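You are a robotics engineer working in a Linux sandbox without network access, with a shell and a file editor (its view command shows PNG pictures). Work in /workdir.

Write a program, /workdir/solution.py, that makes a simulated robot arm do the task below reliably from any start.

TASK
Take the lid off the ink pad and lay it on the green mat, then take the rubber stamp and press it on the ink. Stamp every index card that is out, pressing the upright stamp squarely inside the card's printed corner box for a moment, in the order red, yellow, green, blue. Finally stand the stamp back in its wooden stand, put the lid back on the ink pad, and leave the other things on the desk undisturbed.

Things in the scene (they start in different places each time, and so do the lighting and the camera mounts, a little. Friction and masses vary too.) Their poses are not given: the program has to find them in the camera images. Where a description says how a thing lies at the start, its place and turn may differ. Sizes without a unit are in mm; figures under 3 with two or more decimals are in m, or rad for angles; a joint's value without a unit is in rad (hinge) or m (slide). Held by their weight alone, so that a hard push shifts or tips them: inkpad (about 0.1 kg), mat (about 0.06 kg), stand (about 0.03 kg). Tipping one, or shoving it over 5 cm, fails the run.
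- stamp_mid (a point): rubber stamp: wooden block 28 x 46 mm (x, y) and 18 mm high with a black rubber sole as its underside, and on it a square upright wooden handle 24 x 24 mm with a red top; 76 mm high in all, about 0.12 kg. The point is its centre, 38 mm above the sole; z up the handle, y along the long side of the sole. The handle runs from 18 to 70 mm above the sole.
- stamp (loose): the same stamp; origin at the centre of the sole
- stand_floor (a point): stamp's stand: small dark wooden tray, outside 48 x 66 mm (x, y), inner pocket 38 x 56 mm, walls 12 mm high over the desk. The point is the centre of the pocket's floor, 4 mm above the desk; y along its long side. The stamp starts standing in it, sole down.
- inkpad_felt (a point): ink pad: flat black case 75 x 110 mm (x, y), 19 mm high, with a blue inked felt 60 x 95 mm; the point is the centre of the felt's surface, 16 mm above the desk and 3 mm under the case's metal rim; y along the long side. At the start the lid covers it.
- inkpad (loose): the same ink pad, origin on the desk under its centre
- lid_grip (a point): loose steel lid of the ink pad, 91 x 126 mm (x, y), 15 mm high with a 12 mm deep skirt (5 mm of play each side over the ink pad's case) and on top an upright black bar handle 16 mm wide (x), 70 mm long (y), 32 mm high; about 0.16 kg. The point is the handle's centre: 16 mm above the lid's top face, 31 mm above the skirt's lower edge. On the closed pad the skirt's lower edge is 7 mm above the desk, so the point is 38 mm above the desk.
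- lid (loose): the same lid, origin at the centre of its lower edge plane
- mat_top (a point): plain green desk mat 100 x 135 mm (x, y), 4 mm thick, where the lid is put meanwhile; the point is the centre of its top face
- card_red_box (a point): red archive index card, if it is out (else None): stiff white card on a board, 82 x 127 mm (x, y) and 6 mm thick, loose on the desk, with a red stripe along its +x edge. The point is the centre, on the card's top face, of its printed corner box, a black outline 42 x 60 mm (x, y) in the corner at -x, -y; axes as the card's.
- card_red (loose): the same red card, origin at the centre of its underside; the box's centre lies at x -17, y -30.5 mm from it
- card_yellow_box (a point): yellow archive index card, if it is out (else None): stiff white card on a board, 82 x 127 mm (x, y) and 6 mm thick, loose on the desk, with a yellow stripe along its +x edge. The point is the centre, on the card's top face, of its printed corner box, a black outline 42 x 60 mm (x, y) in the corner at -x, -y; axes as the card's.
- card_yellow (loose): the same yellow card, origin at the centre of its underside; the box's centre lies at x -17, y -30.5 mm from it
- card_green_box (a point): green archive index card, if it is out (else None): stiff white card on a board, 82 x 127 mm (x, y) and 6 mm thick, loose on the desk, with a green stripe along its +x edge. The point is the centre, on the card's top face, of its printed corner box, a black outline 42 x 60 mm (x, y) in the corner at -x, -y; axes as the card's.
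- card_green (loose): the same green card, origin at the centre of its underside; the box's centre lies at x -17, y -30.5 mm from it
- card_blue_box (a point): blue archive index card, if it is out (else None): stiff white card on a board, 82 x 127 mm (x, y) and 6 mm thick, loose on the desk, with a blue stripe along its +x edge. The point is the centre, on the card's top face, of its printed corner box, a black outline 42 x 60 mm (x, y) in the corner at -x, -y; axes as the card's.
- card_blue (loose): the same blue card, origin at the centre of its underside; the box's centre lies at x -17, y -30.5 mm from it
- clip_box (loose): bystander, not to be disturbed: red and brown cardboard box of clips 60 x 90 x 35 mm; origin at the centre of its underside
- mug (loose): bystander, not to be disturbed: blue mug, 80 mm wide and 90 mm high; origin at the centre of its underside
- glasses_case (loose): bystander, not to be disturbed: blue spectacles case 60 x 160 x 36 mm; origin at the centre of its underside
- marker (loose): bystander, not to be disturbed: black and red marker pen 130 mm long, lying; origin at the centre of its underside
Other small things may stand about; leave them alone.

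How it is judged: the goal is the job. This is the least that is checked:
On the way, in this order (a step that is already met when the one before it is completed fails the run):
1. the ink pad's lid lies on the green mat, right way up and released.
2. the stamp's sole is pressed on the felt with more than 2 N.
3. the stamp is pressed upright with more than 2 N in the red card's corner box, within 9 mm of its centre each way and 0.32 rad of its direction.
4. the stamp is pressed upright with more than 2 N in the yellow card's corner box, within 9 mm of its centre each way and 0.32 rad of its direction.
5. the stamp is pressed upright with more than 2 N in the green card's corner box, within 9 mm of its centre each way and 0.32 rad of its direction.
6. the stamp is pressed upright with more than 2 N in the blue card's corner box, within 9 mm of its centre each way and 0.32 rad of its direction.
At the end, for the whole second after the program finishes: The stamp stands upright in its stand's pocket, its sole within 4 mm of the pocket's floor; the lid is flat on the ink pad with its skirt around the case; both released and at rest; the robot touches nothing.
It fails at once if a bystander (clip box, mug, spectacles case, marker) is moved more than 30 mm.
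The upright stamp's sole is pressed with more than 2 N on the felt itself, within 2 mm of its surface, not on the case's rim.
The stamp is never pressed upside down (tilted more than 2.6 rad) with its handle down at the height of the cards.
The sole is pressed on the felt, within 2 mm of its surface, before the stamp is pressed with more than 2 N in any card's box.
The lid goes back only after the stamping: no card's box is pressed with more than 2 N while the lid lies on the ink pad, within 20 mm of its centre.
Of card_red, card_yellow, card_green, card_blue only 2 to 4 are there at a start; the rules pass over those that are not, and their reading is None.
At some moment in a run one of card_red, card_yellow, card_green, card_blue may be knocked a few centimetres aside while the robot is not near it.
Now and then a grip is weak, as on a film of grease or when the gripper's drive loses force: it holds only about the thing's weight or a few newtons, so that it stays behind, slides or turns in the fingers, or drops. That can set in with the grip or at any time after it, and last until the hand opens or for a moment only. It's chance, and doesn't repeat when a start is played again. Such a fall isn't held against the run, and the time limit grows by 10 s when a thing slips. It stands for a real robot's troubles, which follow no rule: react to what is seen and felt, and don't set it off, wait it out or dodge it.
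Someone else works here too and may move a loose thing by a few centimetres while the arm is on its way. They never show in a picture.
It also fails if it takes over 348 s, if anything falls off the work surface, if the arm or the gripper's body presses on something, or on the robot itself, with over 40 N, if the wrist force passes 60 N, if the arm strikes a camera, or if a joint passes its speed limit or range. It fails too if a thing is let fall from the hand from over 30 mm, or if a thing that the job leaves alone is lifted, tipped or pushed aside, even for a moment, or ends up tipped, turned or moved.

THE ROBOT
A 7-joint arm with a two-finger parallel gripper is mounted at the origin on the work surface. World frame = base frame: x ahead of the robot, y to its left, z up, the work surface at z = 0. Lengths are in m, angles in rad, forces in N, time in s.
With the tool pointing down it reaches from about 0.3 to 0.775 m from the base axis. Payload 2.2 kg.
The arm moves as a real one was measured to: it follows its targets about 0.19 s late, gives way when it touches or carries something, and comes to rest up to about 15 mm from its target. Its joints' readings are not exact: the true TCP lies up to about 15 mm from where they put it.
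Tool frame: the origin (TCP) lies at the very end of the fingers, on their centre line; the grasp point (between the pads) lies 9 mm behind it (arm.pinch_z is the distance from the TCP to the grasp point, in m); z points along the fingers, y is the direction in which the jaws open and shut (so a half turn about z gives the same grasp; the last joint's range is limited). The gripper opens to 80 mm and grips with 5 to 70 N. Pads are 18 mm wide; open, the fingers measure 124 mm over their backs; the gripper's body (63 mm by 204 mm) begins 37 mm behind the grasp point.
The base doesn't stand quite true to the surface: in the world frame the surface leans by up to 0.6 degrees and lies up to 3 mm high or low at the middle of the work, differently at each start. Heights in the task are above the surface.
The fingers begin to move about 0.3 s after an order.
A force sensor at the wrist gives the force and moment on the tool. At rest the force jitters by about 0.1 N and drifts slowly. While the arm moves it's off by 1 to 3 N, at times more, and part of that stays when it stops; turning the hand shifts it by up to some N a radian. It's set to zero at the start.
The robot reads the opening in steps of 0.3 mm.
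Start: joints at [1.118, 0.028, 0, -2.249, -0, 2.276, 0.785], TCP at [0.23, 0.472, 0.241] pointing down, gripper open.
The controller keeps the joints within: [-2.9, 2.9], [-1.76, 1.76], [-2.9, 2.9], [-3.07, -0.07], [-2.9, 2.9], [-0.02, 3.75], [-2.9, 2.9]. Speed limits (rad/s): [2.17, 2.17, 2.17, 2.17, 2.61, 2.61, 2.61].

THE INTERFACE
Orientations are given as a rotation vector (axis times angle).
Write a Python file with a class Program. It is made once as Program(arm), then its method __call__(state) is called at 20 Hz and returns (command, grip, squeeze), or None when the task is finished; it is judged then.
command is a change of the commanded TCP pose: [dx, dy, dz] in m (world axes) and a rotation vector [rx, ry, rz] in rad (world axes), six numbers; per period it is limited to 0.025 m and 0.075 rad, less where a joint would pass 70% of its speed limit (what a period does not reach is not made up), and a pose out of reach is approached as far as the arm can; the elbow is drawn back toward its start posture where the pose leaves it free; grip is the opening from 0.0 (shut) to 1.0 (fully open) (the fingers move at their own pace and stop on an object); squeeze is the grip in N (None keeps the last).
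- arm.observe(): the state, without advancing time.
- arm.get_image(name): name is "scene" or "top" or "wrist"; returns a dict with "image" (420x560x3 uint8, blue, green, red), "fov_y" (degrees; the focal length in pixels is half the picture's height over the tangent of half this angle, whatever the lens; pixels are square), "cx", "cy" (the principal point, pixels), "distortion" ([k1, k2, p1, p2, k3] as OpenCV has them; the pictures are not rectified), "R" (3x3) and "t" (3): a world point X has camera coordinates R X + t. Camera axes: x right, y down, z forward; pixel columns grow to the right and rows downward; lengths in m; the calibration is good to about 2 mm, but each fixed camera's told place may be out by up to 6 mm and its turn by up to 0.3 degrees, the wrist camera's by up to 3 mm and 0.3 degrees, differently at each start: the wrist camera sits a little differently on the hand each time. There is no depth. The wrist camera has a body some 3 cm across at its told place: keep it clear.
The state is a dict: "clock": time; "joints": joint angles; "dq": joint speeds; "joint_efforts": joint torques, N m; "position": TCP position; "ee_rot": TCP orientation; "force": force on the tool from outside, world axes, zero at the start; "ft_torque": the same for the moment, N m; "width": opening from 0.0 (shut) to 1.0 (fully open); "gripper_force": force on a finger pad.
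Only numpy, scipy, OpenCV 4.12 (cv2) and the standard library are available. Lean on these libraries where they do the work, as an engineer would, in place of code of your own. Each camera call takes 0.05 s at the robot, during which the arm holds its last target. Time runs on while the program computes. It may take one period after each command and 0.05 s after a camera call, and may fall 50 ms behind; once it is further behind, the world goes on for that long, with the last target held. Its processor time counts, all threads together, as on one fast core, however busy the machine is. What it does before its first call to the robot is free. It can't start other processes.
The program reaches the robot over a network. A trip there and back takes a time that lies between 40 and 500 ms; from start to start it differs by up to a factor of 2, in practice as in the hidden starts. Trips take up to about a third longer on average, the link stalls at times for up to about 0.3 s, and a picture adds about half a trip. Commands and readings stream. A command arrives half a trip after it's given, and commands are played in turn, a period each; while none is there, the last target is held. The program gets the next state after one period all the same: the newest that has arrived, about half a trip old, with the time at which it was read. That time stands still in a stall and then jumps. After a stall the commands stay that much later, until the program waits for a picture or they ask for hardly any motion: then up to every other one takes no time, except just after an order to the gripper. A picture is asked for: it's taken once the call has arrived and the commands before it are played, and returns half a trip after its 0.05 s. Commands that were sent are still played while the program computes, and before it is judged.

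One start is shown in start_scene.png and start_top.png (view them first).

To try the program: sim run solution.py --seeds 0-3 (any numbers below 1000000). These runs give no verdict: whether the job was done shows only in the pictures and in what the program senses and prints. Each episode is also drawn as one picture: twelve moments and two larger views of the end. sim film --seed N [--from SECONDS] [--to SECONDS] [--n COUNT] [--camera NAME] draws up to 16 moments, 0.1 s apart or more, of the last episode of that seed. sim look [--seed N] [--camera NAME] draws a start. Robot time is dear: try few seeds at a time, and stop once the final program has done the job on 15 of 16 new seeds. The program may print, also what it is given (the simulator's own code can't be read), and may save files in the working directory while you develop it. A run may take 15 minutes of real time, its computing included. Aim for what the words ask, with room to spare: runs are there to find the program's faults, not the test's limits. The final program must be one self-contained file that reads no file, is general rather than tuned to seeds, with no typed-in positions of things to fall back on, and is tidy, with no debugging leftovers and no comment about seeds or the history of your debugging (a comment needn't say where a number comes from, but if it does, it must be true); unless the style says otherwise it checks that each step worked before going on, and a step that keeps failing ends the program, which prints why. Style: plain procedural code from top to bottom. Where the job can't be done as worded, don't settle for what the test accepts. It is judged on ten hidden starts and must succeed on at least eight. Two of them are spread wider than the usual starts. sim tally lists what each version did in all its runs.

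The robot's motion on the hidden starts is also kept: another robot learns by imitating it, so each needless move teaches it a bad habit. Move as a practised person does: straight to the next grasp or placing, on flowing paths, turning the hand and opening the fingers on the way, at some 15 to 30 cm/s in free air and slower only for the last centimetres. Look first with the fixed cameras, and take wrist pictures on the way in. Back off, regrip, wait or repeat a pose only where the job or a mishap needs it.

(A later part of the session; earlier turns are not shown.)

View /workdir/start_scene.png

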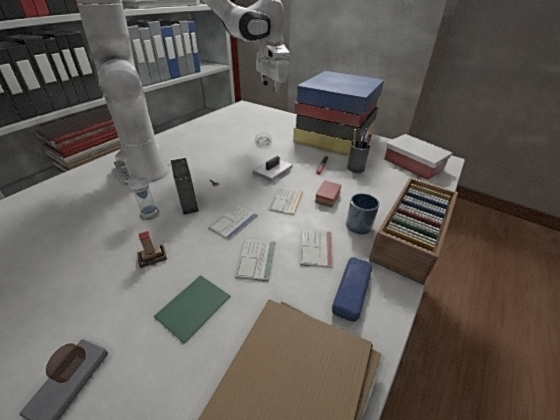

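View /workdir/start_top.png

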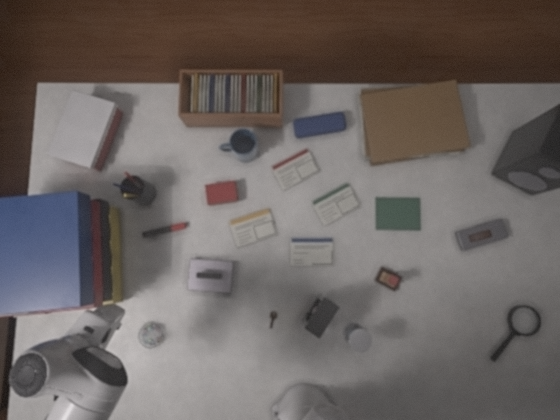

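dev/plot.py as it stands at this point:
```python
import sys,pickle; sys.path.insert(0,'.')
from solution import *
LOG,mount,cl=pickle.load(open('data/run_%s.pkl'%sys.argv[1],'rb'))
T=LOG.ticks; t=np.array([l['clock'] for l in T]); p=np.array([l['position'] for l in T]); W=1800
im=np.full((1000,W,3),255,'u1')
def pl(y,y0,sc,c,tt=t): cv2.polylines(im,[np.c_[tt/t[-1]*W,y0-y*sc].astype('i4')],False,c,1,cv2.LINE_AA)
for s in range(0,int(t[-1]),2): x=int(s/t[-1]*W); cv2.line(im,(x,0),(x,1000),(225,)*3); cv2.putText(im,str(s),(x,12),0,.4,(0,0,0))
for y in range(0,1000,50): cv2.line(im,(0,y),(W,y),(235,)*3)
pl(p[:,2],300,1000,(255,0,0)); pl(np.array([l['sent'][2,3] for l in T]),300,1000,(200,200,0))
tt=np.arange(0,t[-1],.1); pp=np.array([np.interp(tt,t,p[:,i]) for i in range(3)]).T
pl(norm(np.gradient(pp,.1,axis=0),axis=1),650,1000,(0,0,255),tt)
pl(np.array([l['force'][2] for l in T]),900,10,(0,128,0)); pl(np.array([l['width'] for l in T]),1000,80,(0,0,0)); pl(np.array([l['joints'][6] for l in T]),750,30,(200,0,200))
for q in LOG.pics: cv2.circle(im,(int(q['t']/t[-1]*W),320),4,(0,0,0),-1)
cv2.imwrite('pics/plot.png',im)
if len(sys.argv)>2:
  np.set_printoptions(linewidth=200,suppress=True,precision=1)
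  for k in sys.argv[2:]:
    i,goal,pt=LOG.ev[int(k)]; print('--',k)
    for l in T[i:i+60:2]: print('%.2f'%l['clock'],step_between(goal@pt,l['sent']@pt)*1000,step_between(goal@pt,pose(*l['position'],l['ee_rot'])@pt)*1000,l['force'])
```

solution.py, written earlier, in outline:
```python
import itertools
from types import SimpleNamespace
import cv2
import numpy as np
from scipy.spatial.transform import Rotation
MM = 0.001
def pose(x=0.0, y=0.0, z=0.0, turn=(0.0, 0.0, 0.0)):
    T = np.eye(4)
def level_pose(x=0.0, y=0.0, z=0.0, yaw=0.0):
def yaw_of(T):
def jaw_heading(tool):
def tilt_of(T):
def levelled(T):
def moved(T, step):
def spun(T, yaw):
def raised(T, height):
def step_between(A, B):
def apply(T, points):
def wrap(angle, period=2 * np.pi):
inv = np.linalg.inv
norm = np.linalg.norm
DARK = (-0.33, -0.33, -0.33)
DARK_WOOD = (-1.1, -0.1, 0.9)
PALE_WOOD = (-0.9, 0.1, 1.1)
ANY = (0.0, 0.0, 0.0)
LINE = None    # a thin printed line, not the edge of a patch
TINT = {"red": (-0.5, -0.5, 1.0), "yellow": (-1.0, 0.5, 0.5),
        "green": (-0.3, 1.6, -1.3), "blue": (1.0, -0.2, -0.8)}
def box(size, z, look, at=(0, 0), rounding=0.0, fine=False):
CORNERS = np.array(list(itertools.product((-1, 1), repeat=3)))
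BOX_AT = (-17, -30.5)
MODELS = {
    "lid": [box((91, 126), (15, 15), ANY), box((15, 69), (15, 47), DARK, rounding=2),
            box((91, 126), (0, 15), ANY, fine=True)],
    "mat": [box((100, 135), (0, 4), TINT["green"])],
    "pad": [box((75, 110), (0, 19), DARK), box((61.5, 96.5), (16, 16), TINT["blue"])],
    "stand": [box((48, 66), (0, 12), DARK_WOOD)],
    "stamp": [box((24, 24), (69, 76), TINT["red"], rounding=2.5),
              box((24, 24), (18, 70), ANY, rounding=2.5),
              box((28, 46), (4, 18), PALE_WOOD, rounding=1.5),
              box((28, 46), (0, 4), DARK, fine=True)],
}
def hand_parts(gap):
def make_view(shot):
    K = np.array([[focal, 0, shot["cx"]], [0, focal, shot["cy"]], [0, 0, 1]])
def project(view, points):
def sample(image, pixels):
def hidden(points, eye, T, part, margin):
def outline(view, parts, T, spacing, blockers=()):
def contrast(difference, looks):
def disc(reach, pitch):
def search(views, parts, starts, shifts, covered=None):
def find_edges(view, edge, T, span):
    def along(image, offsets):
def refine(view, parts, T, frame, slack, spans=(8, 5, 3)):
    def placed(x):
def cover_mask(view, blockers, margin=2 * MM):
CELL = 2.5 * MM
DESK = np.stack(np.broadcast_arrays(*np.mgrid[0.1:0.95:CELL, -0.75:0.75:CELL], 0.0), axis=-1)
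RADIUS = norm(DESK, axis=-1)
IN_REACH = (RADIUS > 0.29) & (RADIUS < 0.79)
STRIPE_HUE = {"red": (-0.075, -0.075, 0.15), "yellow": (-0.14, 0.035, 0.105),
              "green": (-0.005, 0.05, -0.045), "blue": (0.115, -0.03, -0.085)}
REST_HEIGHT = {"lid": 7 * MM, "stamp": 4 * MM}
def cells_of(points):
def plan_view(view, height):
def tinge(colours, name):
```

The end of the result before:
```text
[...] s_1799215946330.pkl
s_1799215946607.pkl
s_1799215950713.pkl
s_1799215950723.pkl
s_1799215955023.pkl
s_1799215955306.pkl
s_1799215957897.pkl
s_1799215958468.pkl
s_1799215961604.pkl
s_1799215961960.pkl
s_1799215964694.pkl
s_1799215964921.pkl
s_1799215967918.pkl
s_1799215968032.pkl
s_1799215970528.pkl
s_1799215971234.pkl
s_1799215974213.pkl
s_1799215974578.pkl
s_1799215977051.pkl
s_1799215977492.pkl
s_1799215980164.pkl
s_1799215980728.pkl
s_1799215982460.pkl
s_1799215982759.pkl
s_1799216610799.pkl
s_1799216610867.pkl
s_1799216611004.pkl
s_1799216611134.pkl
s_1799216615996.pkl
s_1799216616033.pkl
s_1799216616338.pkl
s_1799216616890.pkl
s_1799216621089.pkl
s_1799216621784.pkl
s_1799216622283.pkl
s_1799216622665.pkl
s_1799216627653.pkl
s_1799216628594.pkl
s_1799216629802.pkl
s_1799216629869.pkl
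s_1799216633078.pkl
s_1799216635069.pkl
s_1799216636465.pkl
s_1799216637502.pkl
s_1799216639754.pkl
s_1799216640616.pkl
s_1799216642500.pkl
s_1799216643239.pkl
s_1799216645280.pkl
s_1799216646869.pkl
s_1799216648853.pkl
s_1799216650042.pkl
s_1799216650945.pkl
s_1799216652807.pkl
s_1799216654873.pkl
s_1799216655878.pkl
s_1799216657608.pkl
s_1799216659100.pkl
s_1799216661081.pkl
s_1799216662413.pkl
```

```bash
cd /workdir && cat dev/kin.py; cat > dev/ident.py <<'E'
import sys,pickle; sys.path[:0]=['.','dev']
from solution import *
np.set_printoptions(linewidth=220,suppress=True,precision=2)
LOG,mount,cl=pickle.load(open('data/run_7151.pkl','rb')); T=LOG.ticks
i,goal,pt=LOG.ev[0]
for l in T[i-20:i+60:2]: print('%.2f'%l['clock'],(l['joints']-T[i]['joints'])*1000,l['dq']*1000,l['joint_efforts'])
E
python3 dev/ident.py; python3 dev/plot.py 7151 2 4
```

```text
import numpy as np
from scipy.spatial.transform import Rotation as Ro
DH=[(0,.333,0),(0,0,-1),(0,.316,1),(.0825,0,1),(-.0825,.384,-1),(0,0,1),(.088,0,1)]
def fk(q):
    T=np.eye(4);O=[];Z=[]
    for (a,d,al),t in zip(DH,q):
        ca,sa=(1,0) if al==0 else (0,al);c,s=np.cos(t),np.sin(t)
        T=T@np.array([[c,-s,0,a],[s*ca,c*ca,-sa,-d*sa],[s*sa,c*sa,ca,d*ca],[0,0,0,1]]);O.append(T[:3,3]);Z.append(T[:3,2])
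    return T,np.array(O),np.array(Z)
def jac(q,p):
    T,O,Z=fk(q); return np.vstack([np.cross(Z,p-O).T,Z.T])
def down(y): return Ro.from_euler('z',y)*Ro.from_euler('x',np.pi)
1.70 [ 260.75 -220.44   92.55  125.98  -24.97 -328.48  977.19] [ -36.12   -1.84  -55.16  -11.87    1.67    3.12 -264.08] [ -1.41 -28.8   -1.01  19.47   0.32   2.75  -0.5 ]
1.78 [ 255.72 -220.44   86.35  122.66  -24.97 -326.26  943.99] [ -84.9    -0.14  -96.1   -79.29   -0.69   87.33 -537.31] [ -2.14 -27.91  -1.74  18.65   0.4    2.89  -0.51]
1.88 [ 243.34 -220.19   74.1   107.96  -24.97 -310.35  874.59] [-162.62   17.87 -149.19 -209.85   -0.59  223.47 -843.46] [ -2.12 -25.95  -1.68  18.01   0.53   2.75  -0.5 ]
2.00 [ 219.43 -212.41   54.55   78.61  -24.97 -276.06  760.74] [ -244.72   129.42  -179.78  -271.86    -1.06   358.95 -1080.48] [ -1.3  -25.73  -0.88  18.26   0.8    2.82  -0.43]
2.10 [ 192.66 -194.03   37.09   52.27  -24.97 -235.68  647.35] [ -287.58   230.77  -167.73  -245.66     0.03   434.07 -1169.66] [ -0.57 -26.85  -0.21  18.56   1.07   2.88  -0.41]
2.17 [ 172.89 -176.86   26.7    37.19  -24.96 -206.16  568.56] [ -305.74   280.9   -147.48  -208.46    -3.52   448.54 -1189.96] [ -0.33 -27.64  -0.04  18.52   1.25   2.89  -0.4 ]
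2.30 [ 130.55 -135.96   10.7    15.3   -23.28 -147.34  408.66] [ -328.13   325.68   -95.38  -124.33    40.56   429.75 -1207.99] [ -0.32 -28.75  -0.12  17.99   1.37   2.91  -0.39]
2.40 [  96.57 -102.62    3.26    5.59  -17.88 -105.68  288.6 ] [ -350.32   341.41   -54.73   -71.43    64.22   404.85 -1182.13] [ -0.27 -29.23  -0.12  17.39   1.33   2.88  -0.36]
2.49 [ 64.04 -70.82   0.19   0.98 -11.51 -69.77 183.92] [ -357.3    350.78   -12.75   -29.52    69.22   378.51 -1089.48] [  0.06 -29.72   0.08  16.89   1.28   2.87  -0.32]
2.60 [ 27.17 -32.46  -0.     0.    -4.43 -31.09  75.98] [-308.56  348.09   -1.22   -2.24   56.43  337.03 -887.52] [  0.61 -30.77   0.8   16.6    1.21   2.86  -0.28]
2.70 [0. 0. 0. 0. 0. 0. 0.] [-227.89  295.14    0.09   -0.39   33.9   274.47 -617.4 ] [  1.17 -32.     1.73  16.84   1.16   2.88  -0.24]
3.21 [-28.59  43.08  13.03   0.9    1.92  37.11 -69.68] [ 1.01  2.09  5.82  3.37 -0.67 -0.99 -1.22] [ -0.31 -32.43   0.53  16.59   1.06   2.84  -0.35]
3.31 [-28.59  43.08  13.18   1.     1.93  37.12 -69.69] [-0.89 -0.98 -4.73 -1.23 -0.54 -0.26 -1.01] [ -0.25 -32.43   0.61  16.61   1.05   2.83  -0.35]
3.39 [-28.59  43.09  13.26   1.43   1.92  37.75 -69.76] [-0.74  0.44  4.86 21.43  0.71 25.67 -3.95] [  0.08 -32.87   1.09  17.79   1.01   3.08  -0.36]
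3.49 [-28.98  43.41  15.12   7.9    1.92  40.95 -71.27] [-15.79  16.73  34.7  106.13   0.61  25.86 -34.76] [ -0.51 -31.26   0.69  17.16   1.06   2.91  -0.38]
3.61 [-32.97  49.69  19.63  22.86   1.93  44.68 -78.73] [-59.2   96.47  40.75 137.17  -1.73  41.32 -95.82] [ -1.06 -30.54   0.2   16.26   1.14   2.79  -0.37]
3.70 [-39.68  61.04  23.03  34.79   1.92  49.45 -89.31] [ -87.06  147.78   33.85  120.66    0.86   61.61 -129.84] [ -0.85 -31.31   0.36  16.29   1.09   2.81  -0.36]
3.80 [ -48.8    76.81   25.89   45.5     1.92   55.87 -101.86] [ -89.06  158.93   23.03   89.75    0.2    66.04 -112.73] [ -0.23 -32.52   0.84  16.46   0.98   2.85  -0.34]
3.89 [ -56.31   90.5    27.93   51.57    1.92   61.71 -110.38] [-69.52 133.12  19.19  33.06   1.8   56.04 -71.32] [  0.06 -32.8    1.1   15.82   0.9    2.76  -0.31]
3.99 [ -62.13  102.34   29.83   52.18    1.93   65.77 -115.08] [-48.33 110.23  18.43  -2.2    0.17  15.05 -29.26] [ -0.06 -33.19   0.99  15.21   0.88   2.88  -0.33]
4.09 [ -66.14  112.59   31.49   51.3     1.93   67.97 -117.1 ] [-35.35  92.14  14.84 -28.16  -0.88  39.87 -15.36] [ -0.23 -33.56   0.89  14.79   0.84   2.87  -0.34]
4.21 [ -69.84  120.67   33.33   46.77    1.93   73.76 -117.88] [-28.58  50.04  14.72 -47.35   1.35  54.2   -0.55] [ -0.12 -33.81   0.96  14.9    0.78   2.9   -0.34]
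4.31 [ -72.01  124.     35.     42.05    1.93   78.67 -117.87] [-15.77  19.99  15.99 -42.35  -1.    41.65   2.01] [ -0.07 -33.72   1.03  14.85   0.77   2.88  -0.23]
4.40 [ -72.88  124.9    36.52   38.47    1.93   81.9  -117.88] [ -3.25   5.18  20.3  -32.5    1.52  33.72  -0.52] [ -0.16 -33.32   1.01  14.75   0.8    2.89  -0.12]
4.51 [ -73.33  126.22   38.67   36.58    1.92   87.24 -117.88] [-6.77 26.16 23.24  1.51  1.22 83.44  0.06] [ -0.33 -32.96   0.89  15.07   0.79   2.95  -0.1 ]
4.58 [ -73.99  128.7    40.68   36.59    1.92   95.89 -117.88] [-12.27  37.19  28.83   3.03  -0.47 138.36  -0.21] [ -0.39 -32.89   0.87  15.74   0.74   2.87  -0.13]
4.70 [ -75.89  135.27   44.21   38.6     1.93  110.49 -117.88] [-18.59  76.55  33.43  40.3   -0.62 104.28   1.43] [ -0.42 -32.76   0.85  15.85   0.67   2.85  -0.21]
4.80 [ -78.09  144.94   47.1    44.21    1.94  119.78 -117.87] [-23.97 113.97  25.75  64.87  -1.95  82.32  -0.41] [ -0.43 -32.92   0.85  15.54   0.63   2.85  -0.22]
4.91 [ -80.78  158.75   49.72   51.38    1.94  129.28 -117.88] [-27.34 135.44  22.33  60.23  -1.72  90.46  -0.15] [ -0.39 -33.36   0.91  15.33   0.61   2.85  -0.24]
4.99 [ -82.98  170.46   51.43   55.88    1.93  137.37 -117.87] [-27.6  139.07  16.87  47.4   -1.16  93.21   1.03] [ -0.32 -34.05   0.97  15.4    0.57   2.87  -0.24]
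5.10 [ -85.47  183.55   53.1    60.15    1.93  145.2  -117.88] [-20.84  94.74  12.47  32.42   1.33  46.37  -0.88] [ -0.22 -35.12   1.06  15.69   0.51   2.93  -0.26]
5.20 [ -87.1   190.29   54.31   63.09    1.92  147.9  -117.88] [-11.35  41.3    9.55  23.44  -1.31  11.5   -2.93] [ -0.23 -35.08   1.08  15.57   0.45   2.93  -0.24]
5.29 [ -88.21  192.39   55.31   64.86    1.93  148.12 -117.88] [-12.09   8.34  10.52  13.     1.6   -0.29  -2.56] [ -0.27 -34.75   1.06  15.38   0.41   2.89  -0.23]
5.39 [ -89.18  192.5    56.32   65.82    1.93  148.13 -117.88] [-10.07  -0.64  10.49   8.1   -0.47   0.32  -1.22] [ -0.3  -34.56   1.04  15.26   0.38   2.83  -0.23]
5.51 [ -90.25  192.51   57.41   66.41    1.93  148.13 -117.88] [-9.33  2.57 11.41  2.32  1.97  1.74 -1.68] [ -0.33 -34.55   1.07  15.28   0.33   2.85  -0.21]
5.61 [ -91.19  192.56   58.44   66.52    1.93  148.16 -117.88] [-10.37  -0.1   10.26  -0.     6.64  -9.61  -0.23] [ -0.37 -34.58   0.99  15.3    0.29   2.85  -0.2 ]
5.67 [ -91.78  192.56   59.13   66.56    1.92  148.21 -117.88] [-9.37  5.85  6.37 -1.93 -1.2   7.71  1.29] [ -0.36 -34.6    1.03  15.3    0.28   2.84  -0.21]
5.87 [ -93.49  192.57   60.63   66.56    1.93  148.21 -117.87] [-9.66  1.96  7.44 -0.66  0.56  0.82  0.27] [ -0.33 -34.6    1.1   15.31   0.19   2.85  -0.18]
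5.97 [ -94.34  192.57   61.38   66.58    1.93  148.21 -117.88] [-9.04  0.36  8.68 -1.49 -1.19 -2.25 -2.26] [ -0.32 -34.58   1.11  15.29   0.15   2.85  -0.19]
6.08 [ -95.16  192.58   62.1    66.61    1.93  148.2  -117.87] [-3.39  0.78  4.75  2.99 -1.89  0.93  1.45] [ -0.31 -34.87   1.12  15.38   0.12   2.8   -0.19]
-- 2
16.34 [ -4.8   2.5  80.2   0.5   0.5 -83.9] [-12.3  -1.7  98.8  -2.3  15.3 -96.1] [-1.2 -0.1  0.5]
16.88 [ -1.8   3.8  75.2   0.4   0.4 -64.4] [-11.8  -3.7  67.7 -16.1  17.8 -96.6] [-1.2  0.1  0.1]
16.98 [  1.2   4.2  66.2   0.2   0.2 -36.7] [-11.9  -3.6  67.7 -16.3  17.6 -96.3] [-1.   0.1  0. ]
17.07 [  3.6   4.5  56.8   0.1   0.1 -10.1] [-11.5  -3.6  67.9 -16.2  16.9 -96.1] [-1.4 -0.3 -0.5]
17.19 [ 4.7  4.7 49.6  0.   0.   5.1] [ -8.7  -2.7  70.5 -14.   10.6 -85.1] [-1.1  0.7 -0.5]
17.29 [ 4.5  4.8 44.1 -0.  -0.   6.5] [ -5.   -1.5  72.7 -11.1   3.  -65.8] [-0.9 -0.2  0.5]
17.35 [ 4.3  4.8 39.8 -0.  -0.   7.7] [ -2.6  -0.8  72.4  -8.9  -1.3 -51.2] [-0.9  0.   0.1]
17.49 [ 3.5  4.7 36.6 -0.  -0.   6.2] [  2.4  -0.3  64.4  -5.3  -6.7 -16. ] [-0.5 -0.1  0.4]
17.54 [ 2.9  4.7 31.6 -0.  -0.   5.4] [ 3.7 -0.4 60.  -4.8 -7.  -6.6] [-0.8  0.7  0.3]
17.68 [ 1.3  5.2 26.6 -0.  -0.   2. ] [ 5.3 -1.3 47.1 -6.9 -5.2  6.3] [-1.1  0.1 -0.1]
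17.78 [ 0.4  5.8 21.6 -0.  -0.  -1. ] [  4.2  -2.   39.  -11.5  -1.7   8.9] [-0.6  0.3  0. ]
17.88 [ 0.6  6.3 16.6 -0.  -0.  -2.9] [  2.3  -2.3  32.  -16.9   3.4   9.8] [-0.4  0.1  0.4]
17.98 [ 1.1  6.5 11.6 -0.  -0.  -4.1] [  0.5  -1.8  25.7 -19.6   7.4   9.4] [-1.1  0.1 -0.2]
18.08 [ 1.7  6.4  6.6  0.2 -0.  -5.2] [ -1.1  -0.9  19.9 -20.6   9.8   8.6] [-0.6  0.1  0. ]
18.17 [ 2.2  6.2  1.6  0.4 -0.  -6.4] [ -2.2  -0.1  15.4 -20.7  10.6   7.9] [-1.1  0.   0.2]
18.28 [ 2.5  6.  -0.9  0.4 -0.  -6.9] [ -2.1   1.   10.7 -18.2   6.8   6. ] [-0.9  0.3  0.2]
18.38 [ 2.5  6.  -0.9  0.4 -0.  -6.9] [ -0.7   1.5   8.6 -14.7   0.6   3.4] [-1.   0.3  0.2]
18.48 [ 2.5  6.  -0.9  0.4 -0.  -6.9] [  0.8   1.6   7.3 -12.6  -3.6   0.6] [-1.1 -0.   0.5]
18.59 [ 2.5  6.  -0.9  0.4 -0.  -6.9] [  2.6   1.6   4.8 -10.7  -7.1  -3.3] [-1.   0.3  0.1]
18.66 [ 2.5  6.  -0.9  0.4 -0.  -6.9] [  3.3   1.6   2.9 -10.3  -8.   -5.2] [-0.7 -0.1  0. ]
18.77 [ 2.5  6.  -0.9  0.4 -0.  -6.9] [  3.9   1.7   0.5 -10.3  -8.2  -7.8] [-0.7  0.3 -0. ]
18.88 [ 2.5  6.  -0.9  0.4 -0.  -6.9] [  4.2   2.1  -0.4 -10.4  -8.3 -10. ] [-1.  -0.1 -0.1]
18.98 [ 2.5  6.  -0.9  0.4 -0.  -6.9] [  4.4   2.5  -0.2 -10.3  -9.  -11.8] [-0.9 -0.1  0. ]
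19.07 [ 2.5  6.  -0.9  0.4 -0.  -6.9] [  4.6   2.8   0.  -10.2  -9.5 -13.4] [-0.8 -0.3  0.1]
19.16 [ 2.5  6.  -0.9  0.4 -0.  -6.9] [  4.7   2.8   0.  -10.6  -9.9 -14.7] [-1.3 -0.7  0.1]
19.27 [ 2.5  6.  -0.   0.4 -0.  -6.9] [  4.8   2.8   0.  -10.8 -10.1 -15.7] [-1.2 -0.6  0.7]
19.39 [ 2.5  6.   7.   0.4 -0.  -6.9] [  4.9   2.9   0.  -10.9 -10.1 -15.9] [-1.1 -0.5  0.9]
19.48 [ 2.5  6.  20.3  0.4 -0.  -6.9] [  4.9   2.9   0.1 -10.9 -10.1 -16. ] [-1.2 -0.8  0.9]
19.59 [ 2.5  6.  38.1  0.4 -0.  -6.9] [  5.    3.    0.1 -10.9 -10.1 -16.1] [-1.3 -0.7  0.8]
19.67 [ 2.5  6.  58.3  0.4 -0.  -6.9] [  5.1   3.1   0.2 -10.7 -10.3 -16. ] [-1.1 -0.3 -1.4]
-- 4
25.08 [  5.3   2.3  -5.8   2.6 -12.6 -11.9] [  8.6   0.5  -2.6   1.8 -18.6  -0.7] [-0.2  0.2  0.1]
25.19 [  5.3   2.3  -5.8   2.6 -12.6 -11.9] [  8.8   0.5  -4.    1.  -18.1  -0.8] [-0.3 -0.2  0.1]
25.27 [  5.3   2.3  -5.8   2.6 -12.6 -11.9] [  9.    0.7  -4.2   0.8 -18.2  -0.7] [-0.5  0.   0.4]
25.38 [  5.3   2.3  -5.8   2.6 -12.6 -11.9] [  9.2   0.9  -4.    0.8 -18.9  -0.5] [-0.6  0.1  0.2]
25.48 [  5.3   2.3  -5.8   2.6 -12.6 -11.9] [  9.3   1.   -3.9   0.7 -19.4  -0.3] [-0.6 -0.1  0.1]
25.57 [  5.3   2.3  -5.8   2.6 -12.6 -11.9] [  9.3   1.   -3.9   0.5 -19.6  -0.1] [-0.7  0.1  0.2]
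25.68 [  5.3   2.3  -5.8   2.6 -12.6 -11.9] [  9.4   1.   -3.9   0.2 -19.9   0. ] [-0.6  0.   0.2]
25.77 [  5.3   2.3  -5.8   2.6 -12.6 -11.9] [  9.4   0.9  -3.9  -0.1 -20.1   0.1] [-0.5  0.2  0.3]
25.88 [  5.3   2.3  -5.8   2.6 -12.6 -11.9] [  9.4   0.9  -3.9  -0.3 -20.3   0.2] [-0.4  0.3  0.3]
25.99 [  5.3   2.3  -5.8   2.6 -12.6 -11.9] [  9.4   0.9  -3.9  -0.5 -20.7   0.4] [-0.4  0.1  0.4]
26.08 [  5.3   2.3  -2.5   2.6 -12.6 -11.9] [  9.4   0.9  -3.9  -0.7 -20.9   0.6] [-0.5  0.1  0.2]
26.18 [  5.3   2.3   6.8   2.6 -12.6 -11.9] [  9.4   1.   -4.   -1.  -21.    0.8] [-0.5  0.2  0.1]
26.27 [  7.1  -2.2  19.3   2.6 -12.7 -17.8] [  9.4   1.   -3.9  -1.2 -21.2   1. ] [-0.4  0.1  0.1]
26.38 [ 12.3 -15.   31.2   2.6 -13.1 -35.1] [  9.4   1.   -3.9  -1.4 -21.4   1.1] [-0.6  0.1 -0.4]
26.47 [ 20.3 -34.8  39.3   2.6 -13.7 -61.4] [  9.5   1.   -3.9  -1.3 -21.5   0.7] [-0.7  0.1 -1.3]
26.58 [ 30.  -59.   42.1   2.5 -14.4 -93.8] [  9.5   1.   -2.4  -1.3 -20.3  -1.7] [-0.6  0.3 -2.4]
26.67 [  40.4  -84.9   42.1    2.4  -15.1 -128.2] [  9.7  -0.6   1.8  -5.3 -15.2  -7.6] [-1.2  0.6 -2.3]
26.79 [  50.9 -110.8   42.1    2.3  -15.9 -162.8] [ 14.   -9.   14.  -11.1 -12.  -28. ] [-1.7  1.6 -1.5]
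26.80 [  61.3 -136.6   42.1    2.2  -16.6 -197.3] [ 14.5 -10.   15.  -11.3 -12.  -29.7] [-1.9  1.  -1.2]
26.98 [  71.7 -162.5   42.1    2.1  -17.4 -231.9] [ 32.3 -44.4  33.3  -6.6 -21.2 -79.6] [-0.9  1.4 -0.3]
27.08 [  82.  -188.1   42.1    1.9  -18.2 -266. ] [  43.6  -70.4   38.3   -5.3  -23.2 -110.5] [-0.1 -1.6 -0.9]
27.15 [  91.5 -211.6   42.1    1.7  -18.8 -297.3] [  48.7  -84.7   39.7   -5.7  -22.7 -126.1] [-0.3 -1.2 -1. ]
27.29 [  99.3 -231.1   42.1    1.5  -19.4 -323.4] [  57.3 -111.7   39.9   -6.3  -17.3 -163.3] [-1.4  0.8 -1.5]
27.39 [ 105.  -245.    42.1    1.4  -19.8 -342. ] [  65.6 -134.4   39.6   -6.8  -14.4 -194.3] [-1.2  1.2 -1.1]
27.48 [ 107.9 -252.3   42.1    1.3  -20.1 -351.7] [  73.9 -155.9   39.5   -6.9  -14.3 -222.3] [-1.3  0.5 -1.8]
27.59 [ 108.3 -253.2   42.1    1.3  -20.1 -353. ] [  85.4 -187.6   39.8   -6.9  -15.3 -262.4] [-0.1  0.  -1.5]
27.69 [ 108.3 -253.2   42.1    1.3  -20.1 -353. ] [  93.2 -213.4   40.2   -6.5  -16.2 -294.3] [-0.3 -0.7 -1.3]
27.78 [ 109.1 -251.9   41.1    1.3  -20.  -351.5] [  98.3 -233.3   40.4   -6.1  -16.9 -319.2] [-1.3 -0.9 -1.4]
28.35 [ 112.3 -250.4   36.1    1.2  -19.8 -346.6] [ 105.4 -258.1   42.    -3.5  -20.4 -351.6] [-0.6  0.1 -1.5]
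28.44 [ 116.2 -249.8   27.4    1.   -19.4 -339.2] [ 105.4 -257.9   42.    -3.4  -20.4 -351.3] [-0.5 -0.1 -1.5]
```

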